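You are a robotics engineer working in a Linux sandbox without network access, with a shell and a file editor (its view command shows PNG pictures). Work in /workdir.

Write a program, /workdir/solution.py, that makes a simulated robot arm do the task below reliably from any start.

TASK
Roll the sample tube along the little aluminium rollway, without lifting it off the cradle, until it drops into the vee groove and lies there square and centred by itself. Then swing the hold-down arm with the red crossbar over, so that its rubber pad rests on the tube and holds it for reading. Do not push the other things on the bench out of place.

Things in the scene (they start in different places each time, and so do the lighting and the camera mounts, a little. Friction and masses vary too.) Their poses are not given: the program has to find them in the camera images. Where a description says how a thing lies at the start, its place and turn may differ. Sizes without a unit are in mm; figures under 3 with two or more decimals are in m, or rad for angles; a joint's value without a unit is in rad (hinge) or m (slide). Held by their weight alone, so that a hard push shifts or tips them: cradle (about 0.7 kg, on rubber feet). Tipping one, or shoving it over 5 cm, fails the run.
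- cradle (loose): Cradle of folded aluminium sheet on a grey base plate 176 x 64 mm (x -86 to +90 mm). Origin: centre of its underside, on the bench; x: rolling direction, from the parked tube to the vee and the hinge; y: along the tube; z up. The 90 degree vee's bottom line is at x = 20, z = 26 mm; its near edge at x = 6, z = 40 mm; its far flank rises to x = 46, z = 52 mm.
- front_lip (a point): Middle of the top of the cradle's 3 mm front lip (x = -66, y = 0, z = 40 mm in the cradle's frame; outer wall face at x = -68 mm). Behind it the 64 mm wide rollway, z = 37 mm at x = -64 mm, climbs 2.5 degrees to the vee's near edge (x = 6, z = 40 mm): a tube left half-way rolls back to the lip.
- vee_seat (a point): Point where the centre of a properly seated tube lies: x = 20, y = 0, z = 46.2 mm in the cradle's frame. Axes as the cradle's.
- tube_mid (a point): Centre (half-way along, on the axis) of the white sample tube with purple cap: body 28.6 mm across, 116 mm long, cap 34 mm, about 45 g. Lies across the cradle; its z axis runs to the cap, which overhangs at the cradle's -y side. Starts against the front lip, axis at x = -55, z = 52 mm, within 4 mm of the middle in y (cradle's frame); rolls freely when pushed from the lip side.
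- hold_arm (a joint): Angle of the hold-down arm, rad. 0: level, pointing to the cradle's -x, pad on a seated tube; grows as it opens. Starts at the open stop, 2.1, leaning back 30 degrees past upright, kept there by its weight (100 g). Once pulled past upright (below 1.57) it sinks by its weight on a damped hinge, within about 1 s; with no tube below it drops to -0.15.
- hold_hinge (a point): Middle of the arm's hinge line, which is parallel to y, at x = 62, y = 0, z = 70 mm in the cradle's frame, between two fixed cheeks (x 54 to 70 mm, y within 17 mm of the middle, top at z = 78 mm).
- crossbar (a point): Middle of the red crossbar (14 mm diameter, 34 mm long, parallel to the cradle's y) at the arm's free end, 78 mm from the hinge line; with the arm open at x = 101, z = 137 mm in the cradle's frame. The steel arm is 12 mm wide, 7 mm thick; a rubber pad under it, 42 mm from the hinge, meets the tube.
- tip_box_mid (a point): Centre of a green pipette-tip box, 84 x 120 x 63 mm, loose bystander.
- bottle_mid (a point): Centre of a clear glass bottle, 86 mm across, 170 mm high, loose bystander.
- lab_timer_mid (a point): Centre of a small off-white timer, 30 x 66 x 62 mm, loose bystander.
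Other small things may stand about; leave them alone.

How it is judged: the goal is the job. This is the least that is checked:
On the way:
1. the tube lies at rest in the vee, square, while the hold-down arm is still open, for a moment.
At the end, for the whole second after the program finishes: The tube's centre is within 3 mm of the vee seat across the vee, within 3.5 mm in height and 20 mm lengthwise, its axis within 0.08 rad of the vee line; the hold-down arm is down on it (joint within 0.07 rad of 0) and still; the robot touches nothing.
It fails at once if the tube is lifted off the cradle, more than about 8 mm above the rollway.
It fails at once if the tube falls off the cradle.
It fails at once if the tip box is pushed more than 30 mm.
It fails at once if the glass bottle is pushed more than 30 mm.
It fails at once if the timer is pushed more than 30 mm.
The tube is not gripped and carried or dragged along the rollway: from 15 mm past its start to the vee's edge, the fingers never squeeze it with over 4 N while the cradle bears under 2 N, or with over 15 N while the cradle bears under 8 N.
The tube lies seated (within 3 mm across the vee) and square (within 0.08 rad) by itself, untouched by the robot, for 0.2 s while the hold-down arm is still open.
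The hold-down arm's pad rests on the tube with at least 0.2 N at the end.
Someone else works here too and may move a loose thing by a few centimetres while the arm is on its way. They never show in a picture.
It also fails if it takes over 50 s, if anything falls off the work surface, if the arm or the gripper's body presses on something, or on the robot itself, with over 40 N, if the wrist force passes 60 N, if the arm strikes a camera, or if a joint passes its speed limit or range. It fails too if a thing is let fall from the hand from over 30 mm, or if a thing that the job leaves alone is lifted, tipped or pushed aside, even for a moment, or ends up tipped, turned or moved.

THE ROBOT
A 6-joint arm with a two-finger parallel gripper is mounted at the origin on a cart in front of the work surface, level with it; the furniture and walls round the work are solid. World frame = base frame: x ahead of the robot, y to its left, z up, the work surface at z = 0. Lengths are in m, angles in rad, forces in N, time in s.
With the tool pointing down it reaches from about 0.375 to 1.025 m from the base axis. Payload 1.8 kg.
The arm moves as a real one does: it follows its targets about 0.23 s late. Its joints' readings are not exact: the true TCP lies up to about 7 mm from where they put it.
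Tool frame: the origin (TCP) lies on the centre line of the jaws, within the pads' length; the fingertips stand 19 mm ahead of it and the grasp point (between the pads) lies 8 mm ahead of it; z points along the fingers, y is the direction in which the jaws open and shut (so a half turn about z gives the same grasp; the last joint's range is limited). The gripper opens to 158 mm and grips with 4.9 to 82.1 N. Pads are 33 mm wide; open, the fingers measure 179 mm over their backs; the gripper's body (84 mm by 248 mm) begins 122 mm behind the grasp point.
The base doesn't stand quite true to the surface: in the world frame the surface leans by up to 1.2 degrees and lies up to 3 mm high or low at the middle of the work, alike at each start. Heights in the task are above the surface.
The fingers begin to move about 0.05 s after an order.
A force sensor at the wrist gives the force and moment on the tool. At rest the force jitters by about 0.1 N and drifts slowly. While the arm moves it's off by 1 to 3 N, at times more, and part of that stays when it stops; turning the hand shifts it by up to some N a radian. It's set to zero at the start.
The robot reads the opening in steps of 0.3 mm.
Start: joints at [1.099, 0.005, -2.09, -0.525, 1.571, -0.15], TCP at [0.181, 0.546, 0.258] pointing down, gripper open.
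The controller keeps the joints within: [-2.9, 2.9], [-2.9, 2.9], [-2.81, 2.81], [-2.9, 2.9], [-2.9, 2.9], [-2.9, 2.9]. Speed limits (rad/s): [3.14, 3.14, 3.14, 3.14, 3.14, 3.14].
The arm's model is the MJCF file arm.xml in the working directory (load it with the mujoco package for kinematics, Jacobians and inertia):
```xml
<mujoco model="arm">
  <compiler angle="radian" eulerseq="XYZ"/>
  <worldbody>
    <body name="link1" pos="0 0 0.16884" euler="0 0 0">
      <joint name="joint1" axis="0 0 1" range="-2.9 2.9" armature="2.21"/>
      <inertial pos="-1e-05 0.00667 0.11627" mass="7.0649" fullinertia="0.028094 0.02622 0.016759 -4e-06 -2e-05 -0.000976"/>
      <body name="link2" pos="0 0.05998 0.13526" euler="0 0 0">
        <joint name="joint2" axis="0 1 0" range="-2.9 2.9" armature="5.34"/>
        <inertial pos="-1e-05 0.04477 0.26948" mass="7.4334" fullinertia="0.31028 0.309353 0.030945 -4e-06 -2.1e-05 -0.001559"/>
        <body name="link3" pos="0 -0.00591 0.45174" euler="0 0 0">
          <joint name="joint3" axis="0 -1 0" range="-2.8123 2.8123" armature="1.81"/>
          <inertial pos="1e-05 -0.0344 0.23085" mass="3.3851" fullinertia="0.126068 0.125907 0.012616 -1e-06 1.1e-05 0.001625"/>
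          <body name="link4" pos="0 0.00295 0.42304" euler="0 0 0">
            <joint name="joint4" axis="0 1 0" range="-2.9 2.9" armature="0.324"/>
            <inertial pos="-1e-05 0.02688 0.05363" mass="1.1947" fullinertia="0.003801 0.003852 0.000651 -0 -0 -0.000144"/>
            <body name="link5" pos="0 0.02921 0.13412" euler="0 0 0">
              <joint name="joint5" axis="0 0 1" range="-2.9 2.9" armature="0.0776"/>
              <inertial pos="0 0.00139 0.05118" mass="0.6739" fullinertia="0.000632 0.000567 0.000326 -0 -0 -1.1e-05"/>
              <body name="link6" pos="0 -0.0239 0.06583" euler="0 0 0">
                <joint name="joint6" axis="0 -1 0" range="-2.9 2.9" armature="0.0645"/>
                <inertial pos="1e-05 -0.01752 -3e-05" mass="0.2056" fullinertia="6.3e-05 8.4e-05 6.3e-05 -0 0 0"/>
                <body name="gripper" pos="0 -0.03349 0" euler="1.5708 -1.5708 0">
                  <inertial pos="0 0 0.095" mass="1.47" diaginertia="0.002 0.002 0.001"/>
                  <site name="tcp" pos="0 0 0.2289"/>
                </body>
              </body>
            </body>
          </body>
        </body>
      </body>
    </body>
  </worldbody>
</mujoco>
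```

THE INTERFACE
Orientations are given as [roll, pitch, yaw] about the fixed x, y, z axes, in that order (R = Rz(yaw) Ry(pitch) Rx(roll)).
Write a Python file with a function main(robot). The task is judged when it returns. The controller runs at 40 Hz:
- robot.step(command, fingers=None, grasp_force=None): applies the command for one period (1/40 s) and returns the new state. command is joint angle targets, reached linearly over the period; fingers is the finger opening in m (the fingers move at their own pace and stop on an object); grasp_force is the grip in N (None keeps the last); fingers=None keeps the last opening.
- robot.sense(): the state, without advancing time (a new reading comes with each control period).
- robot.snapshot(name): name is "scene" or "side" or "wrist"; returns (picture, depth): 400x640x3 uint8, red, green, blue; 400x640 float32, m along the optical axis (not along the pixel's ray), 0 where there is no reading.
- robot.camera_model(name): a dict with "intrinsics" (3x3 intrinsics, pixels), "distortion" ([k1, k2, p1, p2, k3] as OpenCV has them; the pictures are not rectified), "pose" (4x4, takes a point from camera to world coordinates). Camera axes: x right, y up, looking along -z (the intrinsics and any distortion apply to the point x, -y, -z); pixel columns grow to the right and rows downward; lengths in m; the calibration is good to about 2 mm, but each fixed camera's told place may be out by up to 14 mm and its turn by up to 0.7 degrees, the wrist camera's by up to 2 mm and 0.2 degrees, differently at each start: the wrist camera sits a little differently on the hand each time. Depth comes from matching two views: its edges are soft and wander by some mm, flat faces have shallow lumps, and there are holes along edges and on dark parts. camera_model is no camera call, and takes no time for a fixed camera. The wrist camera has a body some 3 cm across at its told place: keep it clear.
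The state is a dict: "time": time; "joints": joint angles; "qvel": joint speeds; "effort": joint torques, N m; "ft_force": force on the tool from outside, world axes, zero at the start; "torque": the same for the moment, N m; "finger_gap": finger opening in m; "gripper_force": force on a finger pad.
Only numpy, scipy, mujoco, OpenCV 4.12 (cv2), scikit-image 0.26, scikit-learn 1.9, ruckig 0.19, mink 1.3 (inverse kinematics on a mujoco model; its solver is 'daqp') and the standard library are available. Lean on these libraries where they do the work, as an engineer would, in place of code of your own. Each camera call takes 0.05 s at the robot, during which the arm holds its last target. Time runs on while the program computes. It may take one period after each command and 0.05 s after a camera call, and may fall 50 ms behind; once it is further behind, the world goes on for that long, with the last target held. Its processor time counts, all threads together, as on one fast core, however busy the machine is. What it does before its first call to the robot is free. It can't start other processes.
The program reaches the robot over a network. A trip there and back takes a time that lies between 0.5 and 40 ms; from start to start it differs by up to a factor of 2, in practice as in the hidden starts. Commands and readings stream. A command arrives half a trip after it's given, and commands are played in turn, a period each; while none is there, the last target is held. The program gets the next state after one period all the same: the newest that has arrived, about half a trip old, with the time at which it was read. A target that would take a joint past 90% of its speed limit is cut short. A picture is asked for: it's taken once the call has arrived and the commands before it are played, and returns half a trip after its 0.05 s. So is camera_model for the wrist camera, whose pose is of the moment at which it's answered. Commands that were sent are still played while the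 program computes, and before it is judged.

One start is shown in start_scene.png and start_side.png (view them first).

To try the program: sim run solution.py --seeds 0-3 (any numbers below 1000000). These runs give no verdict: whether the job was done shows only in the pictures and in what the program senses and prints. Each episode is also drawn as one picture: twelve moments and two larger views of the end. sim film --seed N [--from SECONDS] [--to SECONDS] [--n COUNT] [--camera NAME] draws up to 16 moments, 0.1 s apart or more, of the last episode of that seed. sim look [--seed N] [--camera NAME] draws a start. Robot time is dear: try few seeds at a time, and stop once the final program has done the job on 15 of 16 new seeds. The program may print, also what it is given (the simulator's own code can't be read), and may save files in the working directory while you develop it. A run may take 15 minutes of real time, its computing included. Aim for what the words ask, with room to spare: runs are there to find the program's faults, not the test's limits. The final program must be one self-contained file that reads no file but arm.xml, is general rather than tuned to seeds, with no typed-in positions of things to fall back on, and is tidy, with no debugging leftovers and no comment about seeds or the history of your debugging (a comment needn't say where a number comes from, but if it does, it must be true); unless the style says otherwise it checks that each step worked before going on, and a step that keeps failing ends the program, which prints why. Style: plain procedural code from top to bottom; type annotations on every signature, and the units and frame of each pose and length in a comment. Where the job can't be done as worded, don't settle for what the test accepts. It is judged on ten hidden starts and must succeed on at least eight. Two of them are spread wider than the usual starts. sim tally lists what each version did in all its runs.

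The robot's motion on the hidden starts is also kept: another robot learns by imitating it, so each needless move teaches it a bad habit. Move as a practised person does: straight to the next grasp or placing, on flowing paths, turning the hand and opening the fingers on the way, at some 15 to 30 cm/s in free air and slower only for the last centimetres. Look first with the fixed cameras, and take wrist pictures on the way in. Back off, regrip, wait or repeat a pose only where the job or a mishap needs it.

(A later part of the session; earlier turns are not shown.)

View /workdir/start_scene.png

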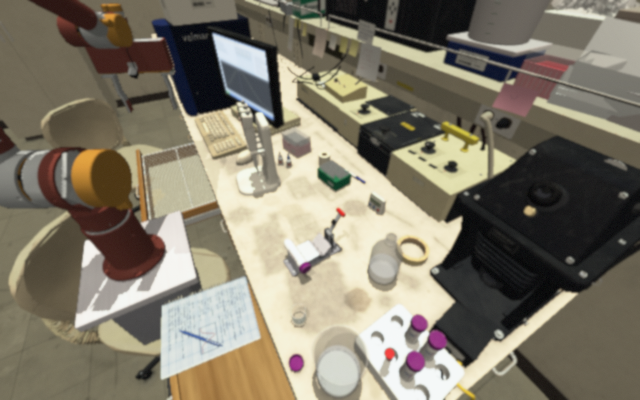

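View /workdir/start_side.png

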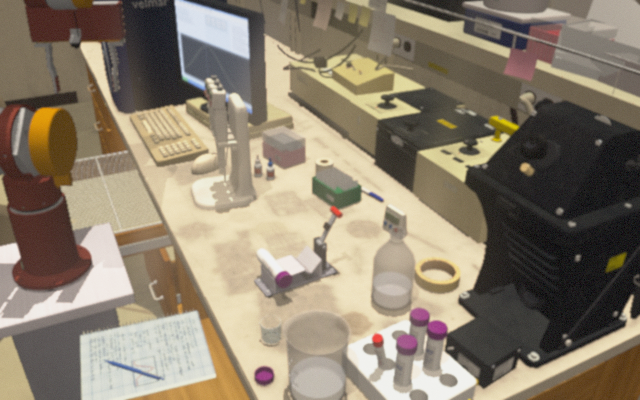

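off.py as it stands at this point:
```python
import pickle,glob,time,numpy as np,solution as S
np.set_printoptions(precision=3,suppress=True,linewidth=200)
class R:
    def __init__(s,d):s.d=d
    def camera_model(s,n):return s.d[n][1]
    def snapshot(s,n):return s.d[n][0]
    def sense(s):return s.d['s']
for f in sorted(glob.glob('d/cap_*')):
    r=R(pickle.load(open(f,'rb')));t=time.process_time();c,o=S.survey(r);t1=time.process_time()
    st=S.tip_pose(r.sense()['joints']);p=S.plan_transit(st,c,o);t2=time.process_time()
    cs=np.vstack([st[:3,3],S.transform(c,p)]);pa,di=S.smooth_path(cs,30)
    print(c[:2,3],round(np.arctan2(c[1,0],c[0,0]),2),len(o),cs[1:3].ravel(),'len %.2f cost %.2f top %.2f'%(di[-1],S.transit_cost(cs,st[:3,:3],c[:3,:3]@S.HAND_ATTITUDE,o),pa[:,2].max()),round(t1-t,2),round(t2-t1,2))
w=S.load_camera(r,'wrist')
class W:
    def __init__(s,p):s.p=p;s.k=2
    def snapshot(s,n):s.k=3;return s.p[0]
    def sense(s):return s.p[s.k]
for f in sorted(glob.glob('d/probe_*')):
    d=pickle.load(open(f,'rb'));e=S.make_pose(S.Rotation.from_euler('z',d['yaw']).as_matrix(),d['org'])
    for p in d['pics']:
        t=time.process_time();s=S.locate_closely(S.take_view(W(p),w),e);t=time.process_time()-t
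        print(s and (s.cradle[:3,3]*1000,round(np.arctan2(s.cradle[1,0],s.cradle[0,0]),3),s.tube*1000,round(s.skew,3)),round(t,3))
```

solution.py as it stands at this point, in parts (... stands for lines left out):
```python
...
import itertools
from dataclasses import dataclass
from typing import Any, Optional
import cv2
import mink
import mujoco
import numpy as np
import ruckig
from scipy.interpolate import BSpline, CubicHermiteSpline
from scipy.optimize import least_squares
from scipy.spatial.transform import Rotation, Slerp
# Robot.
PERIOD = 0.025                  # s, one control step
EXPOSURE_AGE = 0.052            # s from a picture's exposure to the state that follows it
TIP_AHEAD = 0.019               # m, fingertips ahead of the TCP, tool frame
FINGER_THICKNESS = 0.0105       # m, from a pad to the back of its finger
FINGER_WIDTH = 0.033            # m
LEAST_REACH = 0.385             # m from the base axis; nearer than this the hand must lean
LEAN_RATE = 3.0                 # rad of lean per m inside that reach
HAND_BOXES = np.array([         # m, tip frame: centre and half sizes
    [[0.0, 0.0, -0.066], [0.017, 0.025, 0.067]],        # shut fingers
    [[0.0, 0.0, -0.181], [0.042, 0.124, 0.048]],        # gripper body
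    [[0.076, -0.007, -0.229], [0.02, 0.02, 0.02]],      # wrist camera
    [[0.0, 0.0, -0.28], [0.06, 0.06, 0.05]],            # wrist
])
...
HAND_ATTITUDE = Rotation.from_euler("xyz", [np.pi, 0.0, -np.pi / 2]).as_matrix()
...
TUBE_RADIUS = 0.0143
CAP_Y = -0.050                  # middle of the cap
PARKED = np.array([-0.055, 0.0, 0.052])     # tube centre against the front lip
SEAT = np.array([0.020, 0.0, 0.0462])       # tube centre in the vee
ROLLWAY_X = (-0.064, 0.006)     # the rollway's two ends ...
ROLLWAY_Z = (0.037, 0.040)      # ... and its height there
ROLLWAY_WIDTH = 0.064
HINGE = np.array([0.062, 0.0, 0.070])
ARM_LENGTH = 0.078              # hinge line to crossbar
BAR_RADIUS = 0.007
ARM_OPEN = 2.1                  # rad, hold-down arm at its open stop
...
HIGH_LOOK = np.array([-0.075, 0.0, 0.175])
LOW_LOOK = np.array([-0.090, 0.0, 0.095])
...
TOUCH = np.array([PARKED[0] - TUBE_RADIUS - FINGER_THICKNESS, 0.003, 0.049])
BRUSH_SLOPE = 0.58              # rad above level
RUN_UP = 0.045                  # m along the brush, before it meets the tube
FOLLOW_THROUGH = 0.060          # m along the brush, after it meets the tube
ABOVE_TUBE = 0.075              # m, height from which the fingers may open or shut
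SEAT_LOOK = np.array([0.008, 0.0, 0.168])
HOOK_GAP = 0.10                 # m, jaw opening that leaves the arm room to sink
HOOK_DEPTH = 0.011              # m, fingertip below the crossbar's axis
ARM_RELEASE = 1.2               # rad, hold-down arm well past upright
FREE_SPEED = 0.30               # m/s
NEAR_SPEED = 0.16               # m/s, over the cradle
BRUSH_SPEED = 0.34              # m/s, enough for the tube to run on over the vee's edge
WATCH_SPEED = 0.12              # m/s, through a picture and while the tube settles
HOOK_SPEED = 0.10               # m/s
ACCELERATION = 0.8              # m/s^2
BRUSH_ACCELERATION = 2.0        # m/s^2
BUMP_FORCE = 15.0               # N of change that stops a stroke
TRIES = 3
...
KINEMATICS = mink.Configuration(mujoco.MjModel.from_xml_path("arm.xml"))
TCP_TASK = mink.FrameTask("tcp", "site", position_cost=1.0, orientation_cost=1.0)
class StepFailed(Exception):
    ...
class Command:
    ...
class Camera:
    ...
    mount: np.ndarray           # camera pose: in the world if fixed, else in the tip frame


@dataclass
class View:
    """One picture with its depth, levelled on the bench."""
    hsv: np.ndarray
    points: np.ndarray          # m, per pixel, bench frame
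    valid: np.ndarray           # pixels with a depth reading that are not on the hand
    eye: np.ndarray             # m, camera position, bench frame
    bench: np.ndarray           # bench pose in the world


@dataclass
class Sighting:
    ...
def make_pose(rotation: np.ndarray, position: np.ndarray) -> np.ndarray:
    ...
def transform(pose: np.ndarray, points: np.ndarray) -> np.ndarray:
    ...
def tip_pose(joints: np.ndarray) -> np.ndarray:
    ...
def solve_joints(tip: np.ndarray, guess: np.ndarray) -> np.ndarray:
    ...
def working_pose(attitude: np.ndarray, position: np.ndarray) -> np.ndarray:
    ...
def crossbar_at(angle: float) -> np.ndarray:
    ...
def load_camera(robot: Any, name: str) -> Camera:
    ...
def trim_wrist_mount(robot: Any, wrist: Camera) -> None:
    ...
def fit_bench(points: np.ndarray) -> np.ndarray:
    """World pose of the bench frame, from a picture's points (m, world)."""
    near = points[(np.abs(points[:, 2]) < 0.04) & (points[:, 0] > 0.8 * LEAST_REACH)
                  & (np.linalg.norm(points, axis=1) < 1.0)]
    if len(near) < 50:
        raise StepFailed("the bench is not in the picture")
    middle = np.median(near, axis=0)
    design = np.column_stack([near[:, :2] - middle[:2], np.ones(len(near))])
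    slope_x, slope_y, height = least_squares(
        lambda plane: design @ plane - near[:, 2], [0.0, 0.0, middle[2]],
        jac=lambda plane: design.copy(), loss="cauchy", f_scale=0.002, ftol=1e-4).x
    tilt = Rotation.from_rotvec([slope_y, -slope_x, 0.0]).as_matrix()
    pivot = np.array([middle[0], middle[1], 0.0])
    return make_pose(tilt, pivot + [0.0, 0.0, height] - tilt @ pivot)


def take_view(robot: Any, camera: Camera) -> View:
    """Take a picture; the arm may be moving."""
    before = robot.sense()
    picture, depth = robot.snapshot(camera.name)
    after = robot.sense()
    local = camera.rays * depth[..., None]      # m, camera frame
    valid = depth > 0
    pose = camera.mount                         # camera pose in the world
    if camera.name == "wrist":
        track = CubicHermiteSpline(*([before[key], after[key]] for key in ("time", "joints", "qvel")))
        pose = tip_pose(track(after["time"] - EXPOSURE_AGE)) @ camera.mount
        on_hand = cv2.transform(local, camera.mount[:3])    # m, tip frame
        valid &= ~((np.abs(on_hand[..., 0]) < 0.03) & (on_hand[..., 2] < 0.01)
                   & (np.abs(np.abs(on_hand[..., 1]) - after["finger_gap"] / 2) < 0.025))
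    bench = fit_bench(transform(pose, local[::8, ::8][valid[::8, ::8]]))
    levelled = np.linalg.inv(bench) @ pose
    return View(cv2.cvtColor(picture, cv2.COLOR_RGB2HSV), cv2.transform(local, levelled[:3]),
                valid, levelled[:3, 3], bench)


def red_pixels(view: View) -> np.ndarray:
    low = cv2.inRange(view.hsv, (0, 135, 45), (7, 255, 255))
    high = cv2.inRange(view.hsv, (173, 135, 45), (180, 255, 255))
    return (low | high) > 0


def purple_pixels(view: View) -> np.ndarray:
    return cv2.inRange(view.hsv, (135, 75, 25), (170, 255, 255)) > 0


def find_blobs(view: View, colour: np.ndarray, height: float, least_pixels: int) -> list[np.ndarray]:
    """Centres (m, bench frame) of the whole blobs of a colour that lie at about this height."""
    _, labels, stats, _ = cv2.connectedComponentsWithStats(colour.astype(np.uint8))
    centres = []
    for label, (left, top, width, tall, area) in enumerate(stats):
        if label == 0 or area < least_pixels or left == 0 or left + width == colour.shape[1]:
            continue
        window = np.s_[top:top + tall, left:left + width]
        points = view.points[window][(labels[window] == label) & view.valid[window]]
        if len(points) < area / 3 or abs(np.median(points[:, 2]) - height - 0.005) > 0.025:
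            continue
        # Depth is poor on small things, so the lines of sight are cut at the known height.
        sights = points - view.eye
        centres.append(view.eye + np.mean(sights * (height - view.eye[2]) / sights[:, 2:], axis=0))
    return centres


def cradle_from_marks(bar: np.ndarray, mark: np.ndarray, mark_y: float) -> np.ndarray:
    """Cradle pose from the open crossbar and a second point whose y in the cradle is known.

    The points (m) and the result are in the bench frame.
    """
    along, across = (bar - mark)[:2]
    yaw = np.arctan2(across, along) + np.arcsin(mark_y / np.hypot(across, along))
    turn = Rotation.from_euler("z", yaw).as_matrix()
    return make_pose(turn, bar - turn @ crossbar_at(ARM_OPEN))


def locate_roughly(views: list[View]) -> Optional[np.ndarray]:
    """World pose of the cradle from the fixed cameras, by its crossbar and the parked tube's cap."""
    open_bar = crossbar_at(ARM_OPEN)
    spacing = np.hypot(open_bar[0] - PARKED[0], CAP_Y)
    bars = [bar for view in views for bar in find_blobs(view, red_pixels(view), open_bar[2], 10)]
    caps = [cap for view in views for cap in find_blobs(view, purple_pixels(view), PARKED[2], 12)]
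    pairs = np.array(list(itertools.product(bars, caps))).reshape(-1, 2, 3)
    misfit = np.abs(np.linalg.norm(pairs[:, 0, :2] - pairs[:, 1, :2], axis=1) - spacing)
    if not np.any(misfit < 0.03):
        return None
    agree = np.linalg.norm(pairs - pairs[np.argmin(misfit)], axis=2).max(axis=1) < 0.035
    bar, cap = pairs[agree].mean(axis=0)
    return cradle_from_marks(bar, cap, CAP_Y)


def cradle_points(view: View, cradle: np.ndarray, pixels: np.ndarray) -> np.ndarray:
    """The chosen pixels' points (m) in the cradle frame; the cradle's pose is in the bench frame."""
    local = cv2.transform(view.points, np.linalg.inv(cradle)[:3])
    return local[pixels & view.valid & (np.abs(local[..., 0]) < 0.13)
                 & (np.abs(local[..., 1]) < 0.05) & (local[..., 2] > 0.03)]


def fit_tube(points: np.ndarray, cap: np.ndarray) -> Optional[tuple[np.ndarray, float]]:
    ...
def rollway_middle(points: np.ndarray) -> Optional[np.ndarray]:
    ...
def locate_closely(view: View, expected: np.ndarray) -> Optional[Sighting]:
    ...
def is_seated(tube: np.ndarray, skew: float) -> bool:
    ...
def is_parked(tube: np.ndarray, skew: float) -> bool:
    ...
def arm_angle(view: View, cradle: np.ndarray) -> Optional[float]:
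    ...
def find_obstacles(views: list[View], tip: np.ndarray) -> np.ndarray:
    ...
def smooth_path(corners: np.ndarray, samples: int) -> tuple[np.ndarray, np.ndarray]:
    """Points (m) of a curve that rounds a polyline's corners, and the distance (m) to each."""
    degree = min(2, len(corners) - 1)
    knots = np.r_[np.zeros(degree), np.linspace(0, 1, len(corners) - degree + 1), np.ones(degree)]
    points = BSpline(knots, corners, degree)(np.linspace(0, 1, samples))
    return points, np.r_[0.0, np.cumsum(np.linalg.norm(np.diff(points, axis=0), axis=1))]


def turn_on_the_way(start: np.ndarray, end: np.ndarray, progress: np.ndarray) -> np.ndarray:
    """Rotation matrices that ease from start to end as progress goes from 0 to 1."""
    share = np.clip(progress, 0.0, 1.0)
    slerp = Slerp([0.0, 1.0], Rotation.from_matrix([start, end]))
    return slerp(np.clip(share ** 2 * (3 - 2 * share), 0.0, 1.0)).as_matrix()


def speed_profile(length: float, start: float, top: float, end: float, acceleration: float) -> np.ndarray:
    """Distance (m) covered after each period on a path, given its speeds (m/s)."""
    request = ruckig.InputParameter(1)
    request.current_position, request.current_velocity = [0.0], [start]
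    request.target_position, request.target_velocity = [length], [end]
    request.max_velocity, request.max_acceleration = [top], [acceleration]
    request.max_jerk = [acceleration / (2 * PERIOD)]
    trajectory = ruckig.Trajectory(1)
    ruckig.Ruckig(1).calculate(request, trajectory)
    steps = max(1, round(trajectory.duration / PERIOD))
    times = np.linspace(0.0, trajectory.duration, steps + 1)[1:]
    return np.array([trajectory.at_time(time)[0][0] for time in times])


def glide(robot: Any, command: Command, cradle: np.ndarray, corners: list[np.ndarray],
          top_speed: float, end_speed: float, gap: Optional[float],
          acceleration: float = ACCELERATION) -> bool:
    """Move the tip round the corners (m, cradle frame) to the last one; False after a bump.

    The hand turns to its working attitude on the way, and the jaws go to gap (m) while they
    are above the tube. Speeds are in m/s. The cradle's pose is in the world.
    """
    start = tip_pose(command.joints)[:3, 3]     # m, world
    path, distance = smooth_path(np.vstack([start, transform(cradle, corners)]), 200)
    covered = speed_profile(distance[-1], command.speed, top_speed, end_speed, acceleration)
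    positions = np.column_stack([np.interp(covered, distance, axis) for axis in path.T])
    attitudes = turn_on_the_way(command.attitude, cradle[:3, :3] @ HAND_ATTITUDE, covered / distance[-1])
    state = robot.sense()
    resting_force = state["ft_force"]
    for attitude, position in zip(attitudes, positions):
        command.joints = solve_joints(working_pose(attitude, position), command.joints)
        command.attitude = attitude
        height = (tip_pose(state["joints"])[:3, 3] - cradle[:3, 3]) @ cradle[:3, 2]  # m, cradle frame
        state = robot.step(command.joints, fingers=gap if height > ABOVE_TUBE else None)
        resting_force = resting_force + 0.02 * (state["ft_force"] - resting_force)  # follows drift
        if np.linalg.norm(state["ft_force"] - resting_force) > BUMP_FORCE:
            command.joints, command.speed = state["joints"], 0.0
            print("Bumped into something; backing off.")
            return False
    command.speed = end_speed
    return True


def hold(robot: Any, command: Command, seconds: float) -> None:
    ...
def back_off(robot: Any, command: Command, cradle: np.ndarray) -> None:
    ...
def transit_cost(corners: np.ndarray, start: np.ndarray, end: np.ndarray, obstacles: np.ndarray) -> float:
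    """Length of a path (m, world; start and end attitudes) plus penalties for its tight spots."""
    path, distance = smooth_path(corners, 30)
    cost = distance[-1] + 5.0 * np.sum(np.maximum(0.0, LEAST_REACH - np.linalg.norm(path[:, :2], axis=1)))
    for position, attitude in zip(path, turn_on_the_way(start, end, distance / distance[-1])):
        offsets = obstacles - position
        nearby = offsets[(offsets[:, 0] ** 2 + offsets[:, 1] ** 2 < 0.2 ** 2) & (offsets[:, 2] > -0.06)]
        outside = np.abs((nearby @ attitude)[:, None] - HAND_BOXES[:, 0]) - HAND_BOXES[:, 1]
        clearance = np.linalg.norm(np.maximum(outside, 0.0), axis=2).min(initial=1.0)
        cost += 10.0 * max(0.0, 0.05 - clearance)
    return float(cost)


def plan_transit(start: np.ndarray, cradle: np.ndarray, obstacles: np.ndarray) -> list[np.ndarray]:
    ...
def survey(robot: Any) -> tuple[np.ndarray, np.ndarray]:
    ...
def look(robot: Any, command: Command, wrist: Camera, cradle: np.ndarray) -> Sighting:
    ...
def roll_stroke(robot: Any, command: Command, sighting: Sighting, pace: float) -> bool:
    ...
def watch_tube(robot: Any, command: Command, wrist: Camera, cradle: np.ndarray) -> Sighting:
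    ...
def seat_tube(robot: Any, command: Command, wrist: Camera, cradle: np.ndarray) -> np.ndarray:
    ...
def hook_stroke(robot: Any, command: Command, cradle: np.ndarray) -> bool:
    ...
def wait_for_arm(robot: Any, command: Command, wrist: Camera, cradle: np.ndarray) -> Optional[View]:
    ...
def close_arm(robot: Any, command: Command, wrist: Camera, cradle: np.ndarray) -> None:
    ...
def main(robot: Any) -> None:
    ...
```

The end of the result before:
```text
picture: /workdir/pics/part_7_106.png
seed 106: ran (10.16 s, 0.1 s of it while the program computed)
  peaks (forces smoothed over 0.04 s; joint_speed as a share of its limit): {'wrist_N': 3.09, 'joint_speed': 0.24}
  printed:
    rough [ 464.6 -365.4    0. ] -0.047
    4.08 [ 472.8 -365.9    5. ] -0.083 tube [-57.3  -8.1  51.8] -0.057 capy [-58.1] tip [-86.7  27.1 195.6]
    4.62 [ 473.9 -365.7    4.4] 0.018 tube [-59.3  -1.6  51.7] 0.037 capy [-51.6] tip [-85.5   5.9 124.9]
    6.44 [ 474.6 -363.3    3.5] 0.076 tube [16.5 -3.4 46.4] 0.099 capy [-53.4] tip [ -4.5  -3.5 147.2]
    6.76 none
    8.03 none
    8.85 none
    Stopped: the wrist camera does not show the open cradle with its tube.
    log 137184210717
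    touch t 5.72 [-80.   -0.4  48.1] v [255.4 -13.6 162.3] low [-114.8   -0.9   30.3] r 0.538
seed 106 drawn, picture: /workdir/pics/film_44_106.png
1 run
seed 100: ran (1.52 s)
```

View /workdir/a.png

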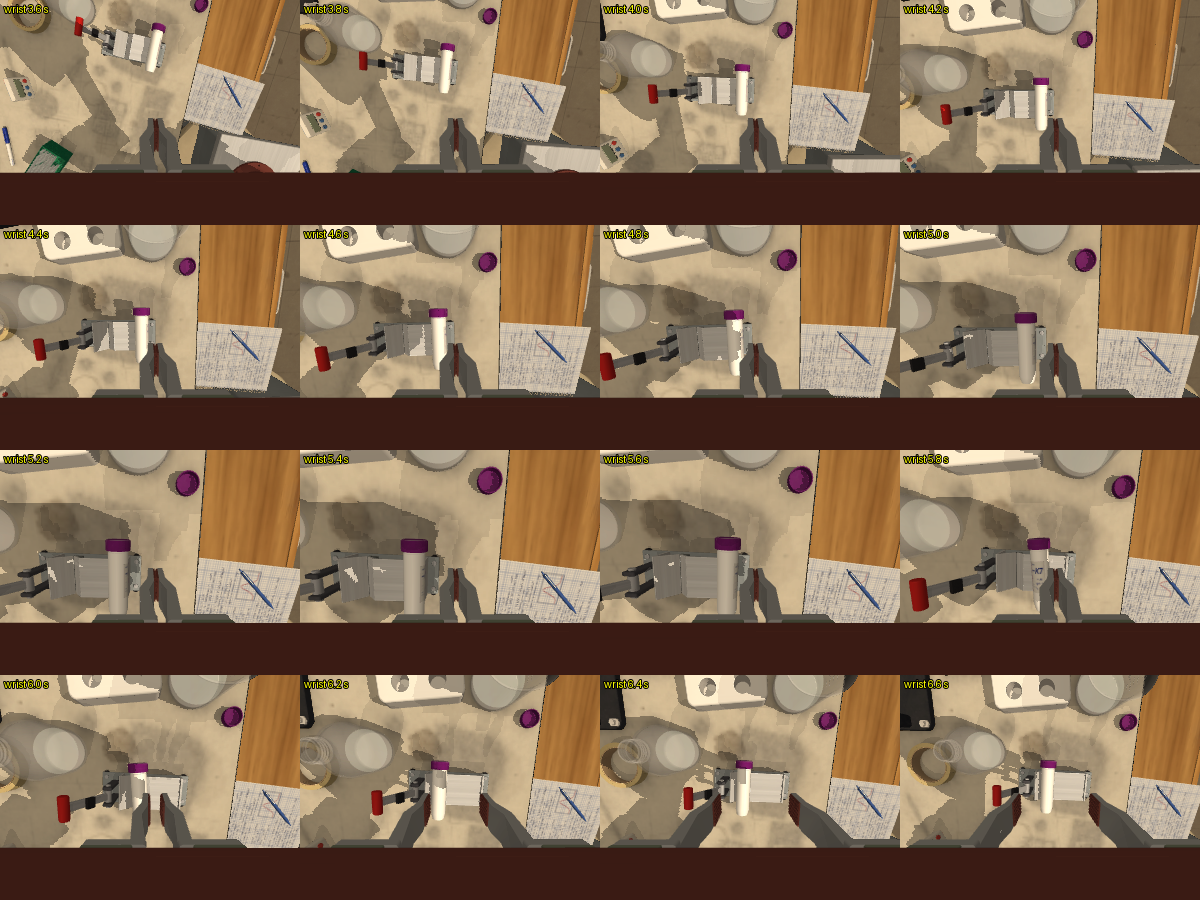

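```bash
cd /workdir; python - <<'E'
import pickle,glob,numpy as np,cv2
o=[]
def row(im):
    h=cv2.cvtColor(im,cv2.COLOR_RGB2HSV);r=((h[...,0]<8)|(h[...,0]>172))&(h[...,1]>135)
    m=np.zeros_like(im);m[r]=(255,0,0);m[r&(h[...,2]>=45)]=(0,0,255);p=(h[...,0]>135)&(h[...,0]<170)&(h[...,1]>75);m[p]=(0,255,0);m[p&(h[...,2]<25)]=(0,255,255)
    return np.hstack([im[:,:,::-1],m])
d=pickle.load(open('d/run_137184210717.pkl','rb'))
W=[p for n,p,s in d['pics'] if n=='wrist']
for k in(2,3):o.append(row(W[k][0]))
c=pickle.load(open(sorted(glob.glob('d/cap_*'))[-1],'rb'))
o+=[row(c['scene'][0][0]),row(c['side'][0][0])]
cv2.imwrite('a.png',np.vstack(o))
h=cv2.cvtColor(W[2][0],cv2.COLOR_RGB2HSV);r=((h[...,0]<8)|(h[...,0]>172))&(h[...,1]>170);r[:,200:]=0;r[300:]=0
print(np.percentile(h[r],[1,10,50,90,99],axis=0))
E
```

View /workdir/a.png

```text
[[  2.   171.    94.8 ]
 [  2.   171.    99.  ]
 [  2.   179.   101.  ]
 [  2.4  183.4  103.  ]
 [  3.   185.68 105.52]]
```

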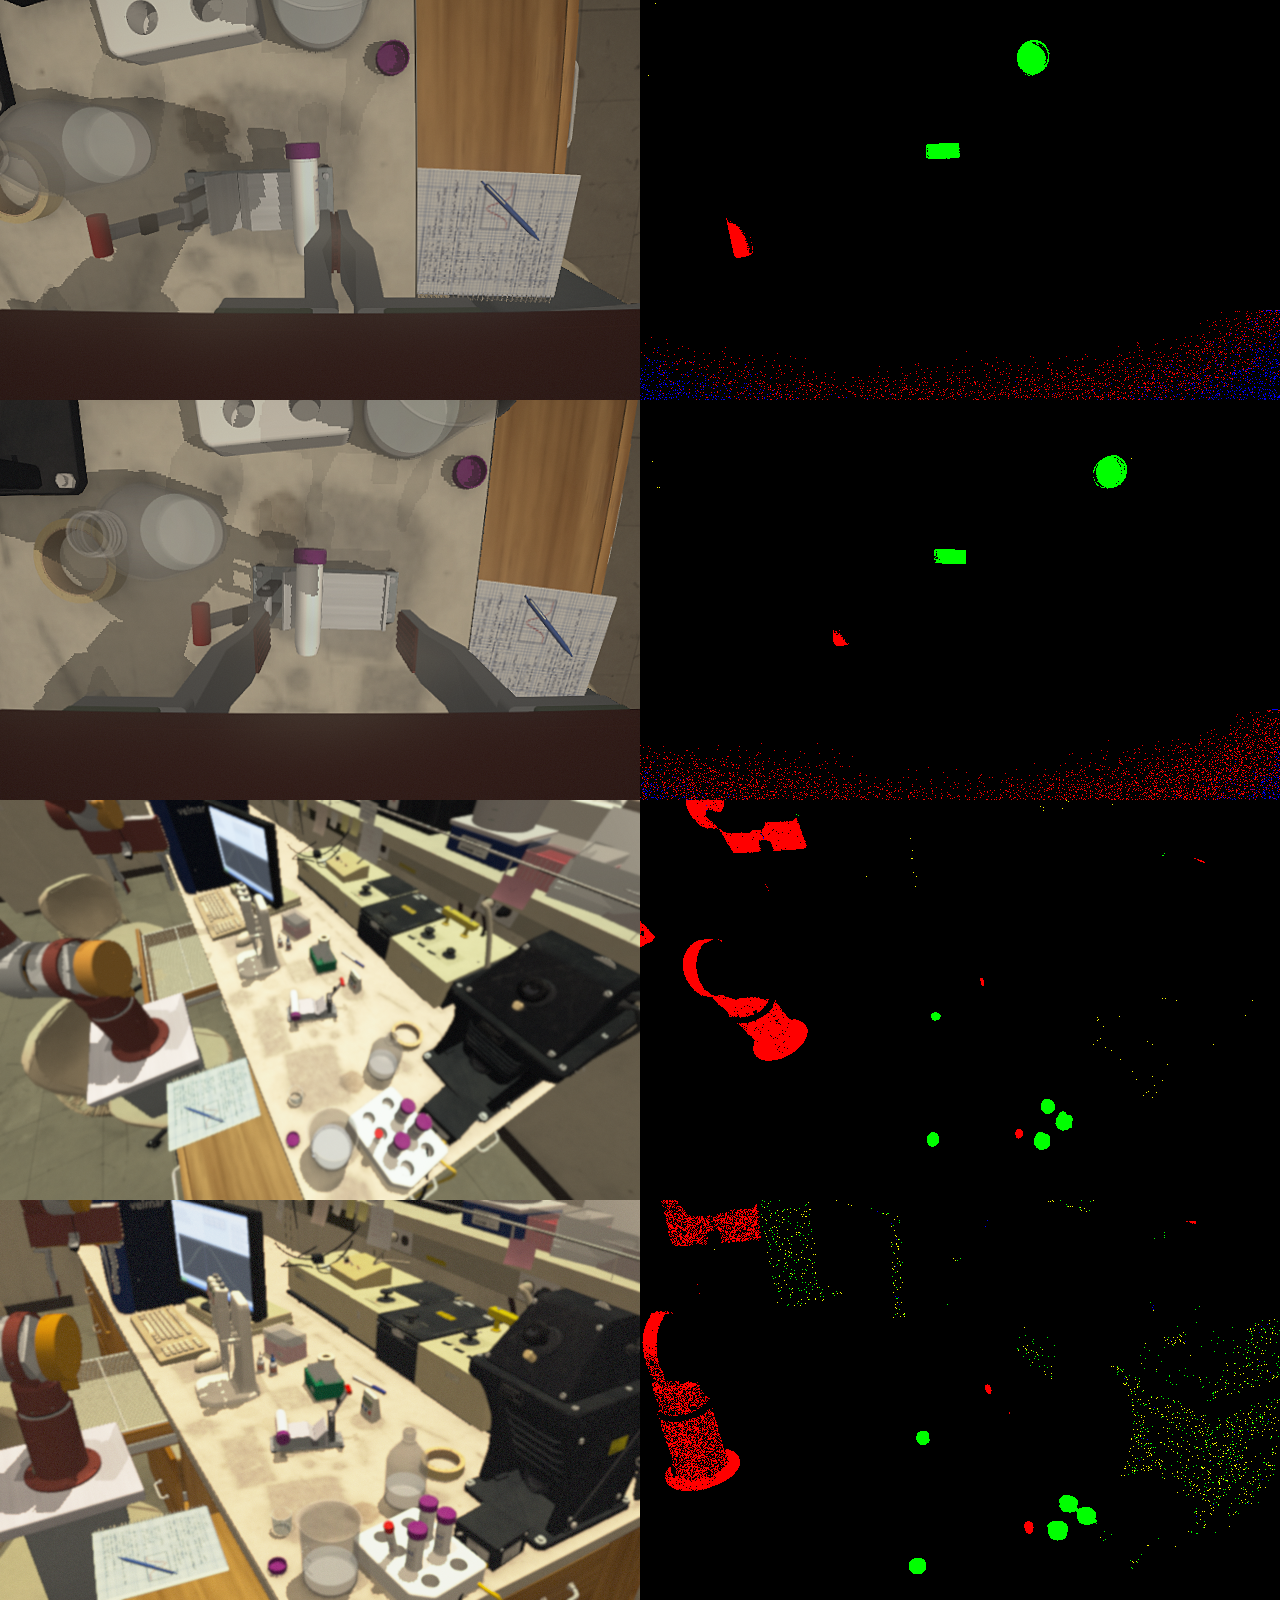

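```bash
cd /workdir; python - <<'E'
s=open('solution.py').read()
def rep(a,b):
    global s
    assert s.count(a)==1,a
    s=s.replace(a,b)
def between(a,b,t):
    global s
    i=s.index(a);j=s.index(b,i);s=s[:i]+t+s[j:]
between("    local = camera.rays * depth","def cradle_from_marks",'''    valid = depth > 0
    local = camera.rays * np.where(valid, depth, 1.0)[..., None]    # m, camera frame
    hsv = cv2.cvtColor(cv2.GaussianBlur(picture, (3, 3), 0), cv2.COLOR_RGB2HSV)
    pose = camera.mount                                             # camera pose in the world
    if camera.name == "wrist":
        track = CubicHermiteSpline(*([before[key], after[key]] for key in ("time", "joints", "qvel")))
        pose = tip_pose(track(after["time"] - EXPOSURE_AGE)) @ camera.mount
        x, y, z = cv2.split(cv2.transform(local, camera.mount[:3]))  # m, tip frame
        fingers = (np.abs(x) < 0.03) & (np.abs(np.abs(y) - after["finger_gap"] / 2) < 0.025) & (z < 0.01)
        valid &= ~fingers
        hsv[fingers] = 0
    bench = fit_bench(transform(pose, local[::8, ::8][valid[::8, ::8]]))
    levelled = np.linalg.inv(bench) @ pose
    return View(hsv, cv2.transform(local, levelled[:3]), valid, levelled[:3, 3], bench)


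def red_pixels(view: View) -> np.ndarray:
    """Pixels of the crossbar's hue, even where haze on the lens makes it pale."""
    low = cv2.inRange(view.hsv, (0, 60, 35), (8, 255, 255))
    high = cv2.inRange(view.hsv, (173, 60, 35), (180, 255, 255))
    return (low | high) > 0


def purple_pixels(view: View) -> np.ndarray:
    """Pixels of the cap's hue."""
    return cv2.inRange(view.hsv, (135, 45, 25), (171, 255, 255)) > 0


def find_blobs(view: View, colour: np.ndarray, height: float, least_pixels: int) -> list[np.ndarray]:
    """Centres (m, bench frame) of the whole blobs of a colour that may lie at this height, in reach."""
    _, labels, stats, _ = cv2.connectedComponentsWithStats(colour.astype(np.uint8))
    centres = []
    for label, (left, top, width, tall, area) in enumerate(stats):
        if label == 0 or area < least_pixels or left == 0 or left + width == colour.shape[1]:
            continue
        window = np.s_[top:top + tall, left:left + width]
        blob = labels[window] == label
        heights = view.points[window][blob & view.valid[window], 2]
        if len(heights) > area / 3 and abs(np.percentile(heights, 70) - height - 0.005) > 0.028:
            continue
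        # Depth is poor on small things, so the lines of sight are cut at the known height.
        sights = view.points[window][blob] - view.eye
        centre = view.eye + np.mean(sights * (height - view.eye[2]) / sights[:, 2:], axis=0)
        if 0.8 * LEAST_REACH < np.linalg.norm(centre[:2]) < MOST_REACH:
            centres.append(centre)
    return centres


''')
rep("LEAN_RATE = 3.0 ","MOST_REACH = 1.0                # m from the base axis\nLEAN_RATE = 3.0 ")
rep("axis=1) < 1.0)]","axis=1) < MOST_REACH)]")
rep("    points: np.ndarray          # m, per pixel, bench frame\n","    points: np.ndarray          # m, per pixel, bench frame; on its line of sight if not valid\n")
between("def locate_roughly","def cradle_points",'''def cradle_likeness(points: np.ndarray, cradle: np.ndarray) -> float:
    """Share of a supposed cradle's top that points show at its height (m, bench frame for both)."""
    x, y, z = transform(np.linalg.inv(cradle), points).T
    on_top = (z > 0.02) & (z < 0.08)
    counts, _, _ = np.histogram2d(x[on_top], y[on_top], bins=(7, 4), range=((-0.065, 0.04), (-0.03, 0.03)))
    return float(np.mean(counts > 2))


def locate_roughly(views: list[View]) -> Optional[np.ndarray]:
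    """World pose of the cradle from the fixed cameras, by its crossbar and the parked tube's cap."""
    open_bar = crossbar_at(ARM_OPEN)
    spacing = np.hypot(open_bar[0] - PARKED[0], CAP_Y)
    bars = [bar for view in views for bar in find_blobs(view, red_pixels(view), open_bar[2], 10)]
    caps = [cap for view in views for cap in find_blobs(view, purple_pixels(view), PARKED[2], 12)]
    low = np.vstack([view.points[view.valid & (np.abs(view.points[..., 2] - 0.05) < 0.03)] for view in views])
    pairs, scores = [], []
    for bar, cap in itertools.product(bars, caps):
        misfit = abs(np.linalg.norm((bar - cap)[:2]) - spacing)     # m
        if misfit < 0.035:
            likeness = cradle_likeness(low, cradle_from_marks(bar, cap, CAP_Y))
            if likeness > 0.6:
                pairs.append([bar, cap])
                scores.append(likeness - 5.0 * misfit)
    if not pairs:
        return None
    agree = np.linalg.norm(np.array(pairs) - pairs[np.argmax(scores)], axis=2).max(axis=1) < 0.035
    bar, cap = np.array(pairs)[agree].mean(axis=0)
    return cradle_from_marks(bar, cap, CAP_Y)


''')
open('solution.py','w').write(s)
E
cat > off.py <<'E'
import pickle,glob,time,numpy as np,solution as S
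np.set_printoptions(precision=3,suppress=True,linewidth=200,legacy='1.25')
class R:
    def __init__(s,d):s.d=d
    def camera_model(s,n):return s.d[n][1]
    def snapshot(s,n):return s.d[n][0]
    def sense(s):return s.d['s']
ol=S.cradle_likeness;L=[]
def cl(p,c):
    l=ol(p,c);L.append(round(l,2));return l
S.cradle_likeness=cl
for f in sorted(glob.glob('d/cap_*')):
    r=R(pickle.load(open(f,'rb')));L.clear();t=time.process_time();V=[S.take_view(r,S.load_camera(r,n)) for n in('scene','side')];c=S.locate_roughly(V)
    print(c[:2,3],round(np.arctan2(c[1,0],c[0,0]),2),L,'%.2f'%(time.process_time()-t),[(len(S.find_blobs(v,S.red_pixels(v),.137,10)),len(S.find_blobs(v,S.purple_pixels(v),.052,12))) for v in V],'single',[S.locate_roughly([v]) is not None for v in V])
w=S.load_camera(r,'wrist')
class W:
    def __init__(s,p,a):s.p=p;s.a=a;s.k=0
    def snapshot(s,n):s.k=1;return s.p
    def sense(s):return s.a if s.k else dict(s.a,time=s.a['time']-.08,joints=s.a['joints']-.08*s.a['qvel'])
for f in sorted(glob.glob('d/run_*')):
    d=pickle.load(open(f,'rb'));e=d['sights'][0][1];o=[]
    for n,p,a in d['pics']:
        if n!='wrist' or a['time']<2:continue
        t=time.process_time();v=S.take_view(W(p,a),w);s=S.locate_closely(v,e);t=time.process_time()-t
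        if s:e=s.cradle;o.append('%.3f/%.1f/%.3f'%(np.arctan2(e[1,0],e[0,0]),s.tube[0]*1000,s.skew))
        else:a=S.arm_angle(v,e);o.append('a%.3f'%a if a is not None else '-')
    print(f[6:12],*o,'%.3f'%t)
E
OMP_NUM_THREADS=1 python off.py
```

```text
[ 0.491 -0.173] 0.09 [1.0, 1.0, 1.0, 1.0, 1.0, 1.0] 0.07 [(2, 1), (1, 1)] single [True, True]
[ 0.48  -0.304] 0.08 [1.0, 1.0, 1.0, 1.0, 1.0, 1.0] 0.06 [(2, 1), (1, 1)] single [True, True]
[ 0.489 -0.155] 0.38 [1.0, 1.0, 1.0, 1.0, 1.0, 1.0] 0.06 [(2, 1), (4, 1)] single [True, True]
[ 0.465 -0.261] 0.09 [1.0, 1.0, 1.0, 1.0, 1.0, 1.0] 0.06 [(2, 1), (1, 1)] single [True, True]
[ 0.587 -0.117] 0.15 [1.0, 1.0, 1.0, 1.0, 1.0, 1.0] 0.07 [(2, 1), (3, 1)] single [True, True]
[ 0.559 -0.301] 0.29 [1.0, 1.0, 1.0, 1.0, 1.0, 1.0] 0.07 [(2, 1), (3, 1)] single [True, True]
[ 0.564 -0.223] -0.1 [1.0, 1.0, 1.0, 1.0, 1.0, 0.96] 0.06 [(2, 1), (2, 1)] single [True, True]
[ 0.54  -0.073] -0.23 [1.0, 1.0, 1.0, 1.0, 1.0, 1.0] 0.06 [(2, 1), (1, 1)] single [True, True]
[ 0.535 -0.167] -0.36 [1.0, 1.0, 1.0, 1.0, 1.0, 1.0] 0.07 [(2, 1), (3, 1)] single [True, True]
137184 -0.038/-56.3/-0.009 -0.018/-57.1/0.002 -0.015/19.1/0.003 -0.020/19.4/0.017 -0.024/18.1/-0.007 -0.024/17.9/0.014 0.014
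155840 -0.145/-56.9/0.001 -0.135/-56.0/0.004 -0.137/19.7/0.000 a0.108 a-0.003 a-0.005 0.009
197374 0.103/-56.8/0.011 0.108/-56.9/0.002 0.113/19.6/0.015 a0.377 a-0.010 a-0.012 0.009
197534 0.365/-56.3/-0.001 0.365/-56.0/0.006 0.366/19.9/0.001 a0.428 a0.003 a0.002 0.008
606930 0.095/-57.1/-0.003 0.103/-57.0/0.002 0.109/17.4/-0.053 a0.367 a0.004 a0.002 0.009
612383 0.358/-56.2/-0.023 0.360/-55.7/0.000 0.366/1.9/-0.111 0.363/19.8/0.010 0.361/19.8/0.011 0.360/19.8/0.016 0.302/19.9/0.005 a0.411 a-0.000 a-0.001 0.009
737968 0.365/-56.1/0.008 0.370/-56.0/0.001 0.370/10.8/0.024 0.364/20.0/0.009 a0.503 a0.001 a-0.001 0.010
738511 0.099/-56.8/0.012 0.108/-56.9/0.002 0.115/16.4/-0.079 0.107/19.2/0.007 a0.472 a0.004 a0.004 0.010
820399 0.065/-57.5/0.002 0.075/-57.6/-0.009 0.076/19.0/0.002 a0.096 a-0.005 a-0.006 0.012
821341 0.155/-56.8/-0.024 0.168/-56.5/0.005 0.164/19.5/-0.002 a0.032 a0.004 a0.006 0.010
821938 0.292/-56.0/0.002 0.302/-56.2/0.015 0.304/19.8/0.018 a0.019 a-0.012 a-0.013 0.009
823125 0.084/-56.3/-0.000 0.100/-56.0/0.006 0.104/18.9/0.007 a0.044 a0.003 a0.002 0.010
832524 -0.103/-57.3/-0.017 -0.095/-57.2/0.008 -0.086/19.5/0.018 a0.048 a0.004 a0.005 0.009
834117 -0.220/-57.6/-0.005 -0.208/-57.6/0.011 -0.210/18.6/0.021 a0.094 a0.006 a0.006 0.010
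916175 0.103/-56.7/0.010 0.106/-56.9/-0.000 0.112/19.6/0.007 a0.044 a0.005 a0.006 0.008
917406 0.160/-56.3/-0.005 0.162/-56.7/0.005 0.166/19.4/0.001 a0.040 a0.004 a0.006 0.009
918086 -0.216/-57.6/0.016 -0.210/-57.6/0.007 -0.209/18.9/0.003 a0.092 a0.005 a0.005 0.010
918928 0.086/-55.9/-0.015 0.100/-56.3/0.008 0.105/19.0/0.010 a0.044 a0.003 a0.002 0.011
972941 0.221/-56.9/-0.014 0.236/-56.9/0.016 0.237/-3.0/0.034 0.227/-28.1/0.030 0.229/-54.6/-0.008 0.238/-56.5/-0.003 0.238/18.9/0.015 0.149/18.5/-0.074 0.233/19.6/-0.002 a0.025 a-0.001 a-0.001 0.009
995394 0.217/-55.8/-0.025 0.233/-56.0/0.026 0.233/19.2/-0.002 a0.024 a-0.001 a0.002 0.009
```

```bash
cd /workdir; sim run solution.py --seeds 100,106 | grep -v 'drawn\|printed'; sim run solution.py --seeds 200-207 | grep -v 'drawn\|printed'
```

```text
seed 100: stopped at 3.10 s: the arm or the gripper's body pressed on something with over 40 N (3.1 s, 0.05 s of it while the program computed)
  peaks (forces smoothed over 0.04 s; joint_speed as a share of its limit): {'wrist_N': 66.39, 'joint_speed': 0.77}
    Bumped into something; backing off.
seed 106: ran (10.61 s, 0.05 s of it while the program computed)
  peaks (forces smoothed over 0.04 s; joint_speed as a share of its limit): {'wrist_N': 3.07, 'joint_speed': 0.24}
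    The tube lies in the vee, -0.0 mm from the middle lengthwise and -0.000 rad from square.
    Done: the hold-down arm rests at 0.003 rad on the tube, which lies -0.6 mm across the vee.
2 run
seed 200: ran (10.05 s, 0.06 s of it while the program computed)
  peaks (forces smoothed over 0.04 s; joint_speed as a share of its limit): {'wrist_N': 2.95, 'joint_speed': 0.27}
    The tube lies in the vee, -0.0 mm from the middle lengthwise and +0.008 rad from square.
    Done: the hold-down arm rests at 0.007 rad on the tube, which lies -1.1 mm across the vee.
seed 201: ran (10.18 s, 0.07 s of it while the program computed)
  peaks (forces smoothed over 0.04 s; joint_speed as a share of its limit): {'wrist_N': 3.04, 'joint_speed': 0.25}
    The tube lies in the vee, +5.4 mm from the middle lengthwise and +0.004 rad from square.
    Done: the hold-down arm rests at 0.002 rad on the tube, which lies -1.4 mm across the vee.
seed 202: ran (9.97 s, 0.05 s of it while the program computed)
  peaks (forces smoothed over 0.04 s; joint_speed as a share of its limit): {'wrist_N': 2.77, 'joint_speed': 0.29}
    The tube lies in the vee, -3.3 mm from the middle lengthwise and +0.006 rad from square.
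    Done: the hold-down arm rests at -0.007 rad on the tube, which lies -0.2 mm across the vee.
seed 203: ran (9.81 s, 0.06 s of it while the program computed)
  peaks (forces smoothed over 0.04 s; joint_speed as a share of its limit): {'wrist_N': 2.81, 'joint_speed': 0.25}
    The tube lies in the vee, +3.0 mm from the middle lengthwise and +0.015 rad from square.
    Done: the hold-down arm rests at 0.003 rad on the tube, which lies -0.6 mm across the vee.
seed 204: ran (10.26 s, 0.06 s of it while the program computed)
  peaks (forces smoothed over 0.04 s; joint_speed as a share of its limit): {'wrist_N': 3.02, 'joint_speed': 0.24}
    The tube lies in the vee, -4.9 mm from the middle lengthwise and +0.024 rad from square.
    Done: the hold-down arm rests at -0.010 rad on the tube, which lies -0.2 mm across the vee.
seed 205: ran (10.03 s, 0.06 s of it while the program computed)
  peaks (forces smoothed over 0.04 s; joint_speed as a share of its limit): {'wrist_N': 2.98, 'joint_speed': 0.27}
    The tube lies in the vee, +1.6 mm from the middle lengthwise and +0.014 rad from square.
    Done: the hold-down arm rests at 0.011 rad on the tube, which lies -0.6 mm across the vee.
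seed 206: ran (9.93 s, 0.06 s of it while the program computed)
  peaks (forces smoothed over 0.04 s; joint_speed as a share of its limit): {'wrist_N': 2.75, 'joint_speed': 0.29}
    The tube lies in the vee, -6.3 mm from the middle lengthwise and +0.021 rad from square.
    Done: the hold-down arm rests at 0.006 rad on the tube, which lies -1.4 mm across the vee.
seed 207: ran (10.47 s, 0.07 s of it while the program computed)
  peaks (forces smoothed over 0.04 s; joint_speed as a share of its limit): {'wrist_N': 3.0, 'joint_speed': 0.25}
    The tube lies in the vee, -8.2 mm from the middle lengthwise and +0.014 rad from square.
    Done: the hold-down arm rests at -0.006 rad on the tube, which lies -1.2 mm across the vee.
8 run
```

```bash
cd /workdir; cat > kin.py <<'E'
import pickle,glob,numpy as np,solution as S,itertools
np.set_printoptions(precision=2,suppress=True,linewidth=200)
class R:
    def __init__(s,d):s.d=d;s.L=[];s.q=d['s']['joints']
    def camera_model(s,n):return s.d[n][1]
    def snapshot(s,n):return s.d[n][0]
    def sense(s):return dict(s.d['s'],joints=s.q)
    def step(s,q,fingers=None):s.q=q;s.L.append(q);return s.sense()
d=pickle.load(open(sorted(glob.glob('d/cap_*'))[-1],'rb'));c0,obs=S.survey(R(d))
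def run(c):
    r=R(d);st=S.tip_pose(r.q);cmd=S.Command(r.q,st[:3,:3]);S.glide(r,cmd,c,S.plan_transit(st,c,obs),.3,.16,0.0);n=len(r.L)
    S.glide(r,cmd,c,[S.LOW_LOOK+[.008,0,.04],S.LOW_LOOK],.16,.12,0.0);S.roll_stroke(r,cmd,S.Sighting(c,S.PARKED,0),1.0);S.hook_stroke(r,cmd,c)
    Q=np.array(r.L);cl=[]
    for q in Q[::3]:
        P=S.transform(np.linalg.inv(S.tip_pose(q)),obs[np.linalg.norm(obs[:,:2]-c[:2,3],axis=1)>.14]);cl.append(np.linalg.norm(np.maximum(abs(P[:,None]-S.HAND_BOXES[:,0])-S.HAND_BOXES[:,1],0),axis=2).min())
    return 'qmax',abs(Q).max(0),'v %.2f'%(abs(np.diff(Q,axis=0)).max()/.025),'clear transit %.3f work %.3f'%(min(cl[:n//3]),min(cl[n//3:]))
print('seed100',*run(c0))
import sys
if len(sys.argv)>1:
  for x,y,a in itertools.product((.44,.53,.62),(0.0,-.04,-.2,-.37),(-.55,0,.55)):
    print(x,y,a,*run(S.make_pose(S.Rotation.from_euler('z',a).as_matrix(),[x,y,0])))
E
export OMP_NUM_THREADS=1; python kin.py
python - <<'E'
s=open('solution.py').read()
def rep(a,b):
    global s
    assert s.count(a)==1,a
    s=s.replace(a,b)
def between(a,b,t):
    global s
    i=s.index(a);j=s.index(b,i);s=s[:i]+t+s[j:]
between("def turn_on_the_way","def speed_profile",'''def turn_on_the_way(start: np.ndarray, end: np.ndarray, path: np.ndarray, progress: np.ndarray) -> np.ndarray:
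    """World attitudes that ease from start to end along a path (m, world), as progress goes 0 to 1.

    The hand swings with the base, and the wrist adds the rest the short way round.
    """
    swing = np.arctan2(path[-1, 1], path[-1, 0]) - np.arctan2(path[0, 1], path[0, 0])
    rest = Rotation.from_euler("z", -swing).as_matrix() @ end
    share = np.clip(progress ** 2 * (3 - 2 * progress), 0.0, 1.0)
    wrist_turn = Slerp([0.0, 1.0], Rotation.from_matrix([start, rest]))(share)
    return (Rotation.from_rotvec(np.outer(share, [0.0, 0.0, swing])) * wrist_turn).as_matrix()


''')
rep("@ HAND_ATTITUDE, covered / distance[-1])","@ HAND_ATTITUDE, path, covered / distance[-1])")
rep("turn_on_the_way(start, end, distance","turn_on_the_way(start, end, path, distance")
rep("    attitudes = turn_on_the_way(command.attitude, cradle[:3, :3] @ HAND_ATTITUDE, path,","    final_attitude = cradle[:3, :3] @ HAND_ATTITUDE\n    attitudes = turn_on_the_way(command.attitude, final_attitude, path,")
rep('print("Bumped into something; backing off.")','print("The hand bumped into something.")')
open('solution.py','w').write(s)
E
python kin.py 1
```

```text
seed100 qmax [2.9  2.83 2.44 2.7  1.57 2.9 ] v 61.56 clear transit 0.068 work 0.128
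seed100 qmax [1.1  0.57 2.6  1.31 1.57 1.48] v 1.00 clear transit 0.052 work 0.141
0.44 0.0 -0.55 qmax [1.1  0.58 2.76 1.19 1.62 2.01] v 1.50 clear transit 0.054 work 0.052
0.44 0.0 0 qmax [1.1  0.55 2.73 1.14 1.57 1.4 ] v 1.32 clear transit 0.055 work 0.067
0.44 0.0 0.55 qmax [1.1  0.58 2.76 1.24 1.57 0.93] v 1.03 clear transit 0.054 work 0.018
0.44 -0.04 -0.55 qmax [1.1  0.58 2.75 1.18 1.61 1.9 ] v 1.44 clear transit 0.054 work 0.060
0.44 -0.04 0 qmax [1.1  0.54 2.73 1.15 1.57 1.33] v 1.25 clear transit 0.049 work 0.089
0.44 -0.04 0.55 qmax [1.1  0.54 2.76 1.29 1.57 0.85] v 1.06 clear transit 0.046 work 0.046
0.44 -0.2 -0.55 qmax [1.1  0.58 2.74 1.31 1.57 1.54] v 1.22 clear transit 0.052 work 0.098
0.44 -0.2 0 qmax [1.1  0.55 2.74 1.35 1.57 1.04] v 1.17 clear transit 0.044 work 0.087
0.44 -0.2 0.55 qmax [1.1  0.6  2.64 1.33 1.57 0.55] v 0.93 clear transit 0.056 work 0.100
0.44 -0.37 -0.55 qmax [1.1  0.58 2.56 1.29 1.57 1.31] v 0.97 clear transit 0.060 work 0.057
0.44 -0.37 0 qmax [1.1  0.58 2.49 1.25 1.57 0.81] v 0.84 clear transit 0.064 work 0.068
0.44 -0.37 0.55 qmax [1.1  0.55 2.34 1.18 1.57 0.3 ] v 0.76 clear transit 0.065 work 0.051
0.53 0.0 -0.55 qmax [1.1  0.52 2.62 1.32 1.57 2.07] v 1.20 clear transit 0.013 work 0.000
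0.53 0.0 0 qmax [1.1  0.54 2.67 1.35 1.57 1.43] v 1.07 clear transit 0.048 work 0.049
0.53 0.0 0.55 qmax [1.1  0.54 2.63 1.32 1.57 0.94] v 0.98 clear transit 0.060 work 0.075
0.53 -0.04 -0.55 qmax [1.1  0.53 2.63 1.32 1.57 1.98] v 1.20 clear transit 0.036 work 0.013
0.53 -0.04 0 qmax [1.1  0.56 2.67 1.35 1.57 1.36] v 1.07 clear transit 0.062 work 0.079
0.53 -0.04 0.55 qmax [1.1  0.55 2.61 1.31 1.57 0.87] v 0.96 clear transit 0.066 work 0.084
0.53 -0.2 -0.55 qmax [1.1  0.57 2.58 1.3  1.57 1.62] v 0.99 clear transit 0.053 work 0.120
0.53 -0.2 0 qmax [1.1  0.58 2.56 1.29 1.57 1.12] v 0.95 clear transit 0.054 work 0.148
0.53 -0.2 0.55 qmax [1.1  0.58 2.46 1.23 1.57 0.61] v 0.79 clear transit 0.057 work 0.152
0.53 -0.37 -0.55 qmax [1.1  0.58 2.39 1.2  1.57 1.4 ] v 0.86 clear transit 0.067 work 0.019
0.53 -0.37 0 qmax [1.1  0.48 2.33 1.17 1.57 0.9 ] v 0.77 clear transit 0.060 work 0.034
0.53 -0.37 0.55 qmax [1.1  0.57 2.2  1.1  1.57 0.38] v 0.78 clear transit 0.073 work 0.030
0.62 0.0 -0.55 qmax [1.1  0.39 2.4  1.2  1.57 2.08] v 1.23 clear transit 0.009 work 0.000
0.62 0.0 0 qmax [1.1  0.46 2.45 1.23 1.57 1.45] v 0.97 clear transit 0.052 work 0.030
0.62 0.0 0.55 qmax [1.1  0.46 2.41 1.21 1.57 0.95] v 0.83 clear transit 0.048 work 0.037
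0.62 -0.04 -0.55 qmax [1.1  0.45 2.41 1.21 1.57 2.  ] v 1.28 clear transit 0.015 work 0.000
0.62 -0.04 0 qmax [1.1  0.47 2.45 1.23 1.57 1.39] v 0.91 clear transit 0.052 work 0.037
0.62 -0.04 0.55 qmax [1.1  0.48 2.39 1.2  1.57 0.89] v 0.80 clear transit 0.055 work 0.037
0.62 -0.2 -0.55 qmax [1.1  0.5  2.36 1.18 1.57 1.7 ] v 0.97 clear transit 0.076 work 0.088
0.62 -0.2 0 qmax [1.1  0.51 2.36 1.18 1.57 1.17] v 0.84 clear transit 0.048 work 0.072
0.62 -0.2 0.55 qmax [1.1  0.51 2.26 1.13 1.57 0.67] v 0.74 clear transit 0.054 work 0.076
0.62 -0.37 -0.55 qmax [1.1  0.58 2.2  1.1  1.57 1.47] v 0.85 clear transit 0.062 work 0.000
0.62 -0.37 0 qmax [1.1  0.56 2.17 1.07 1.57 0.97] v 0.75 clear transit 0.064 work 0.016
0.62 -0.37 0.55 qmax [1.1  0.56 2.17 1.   1.57 0.46] v 0.74 clear transit 0.081 work 0.031
```

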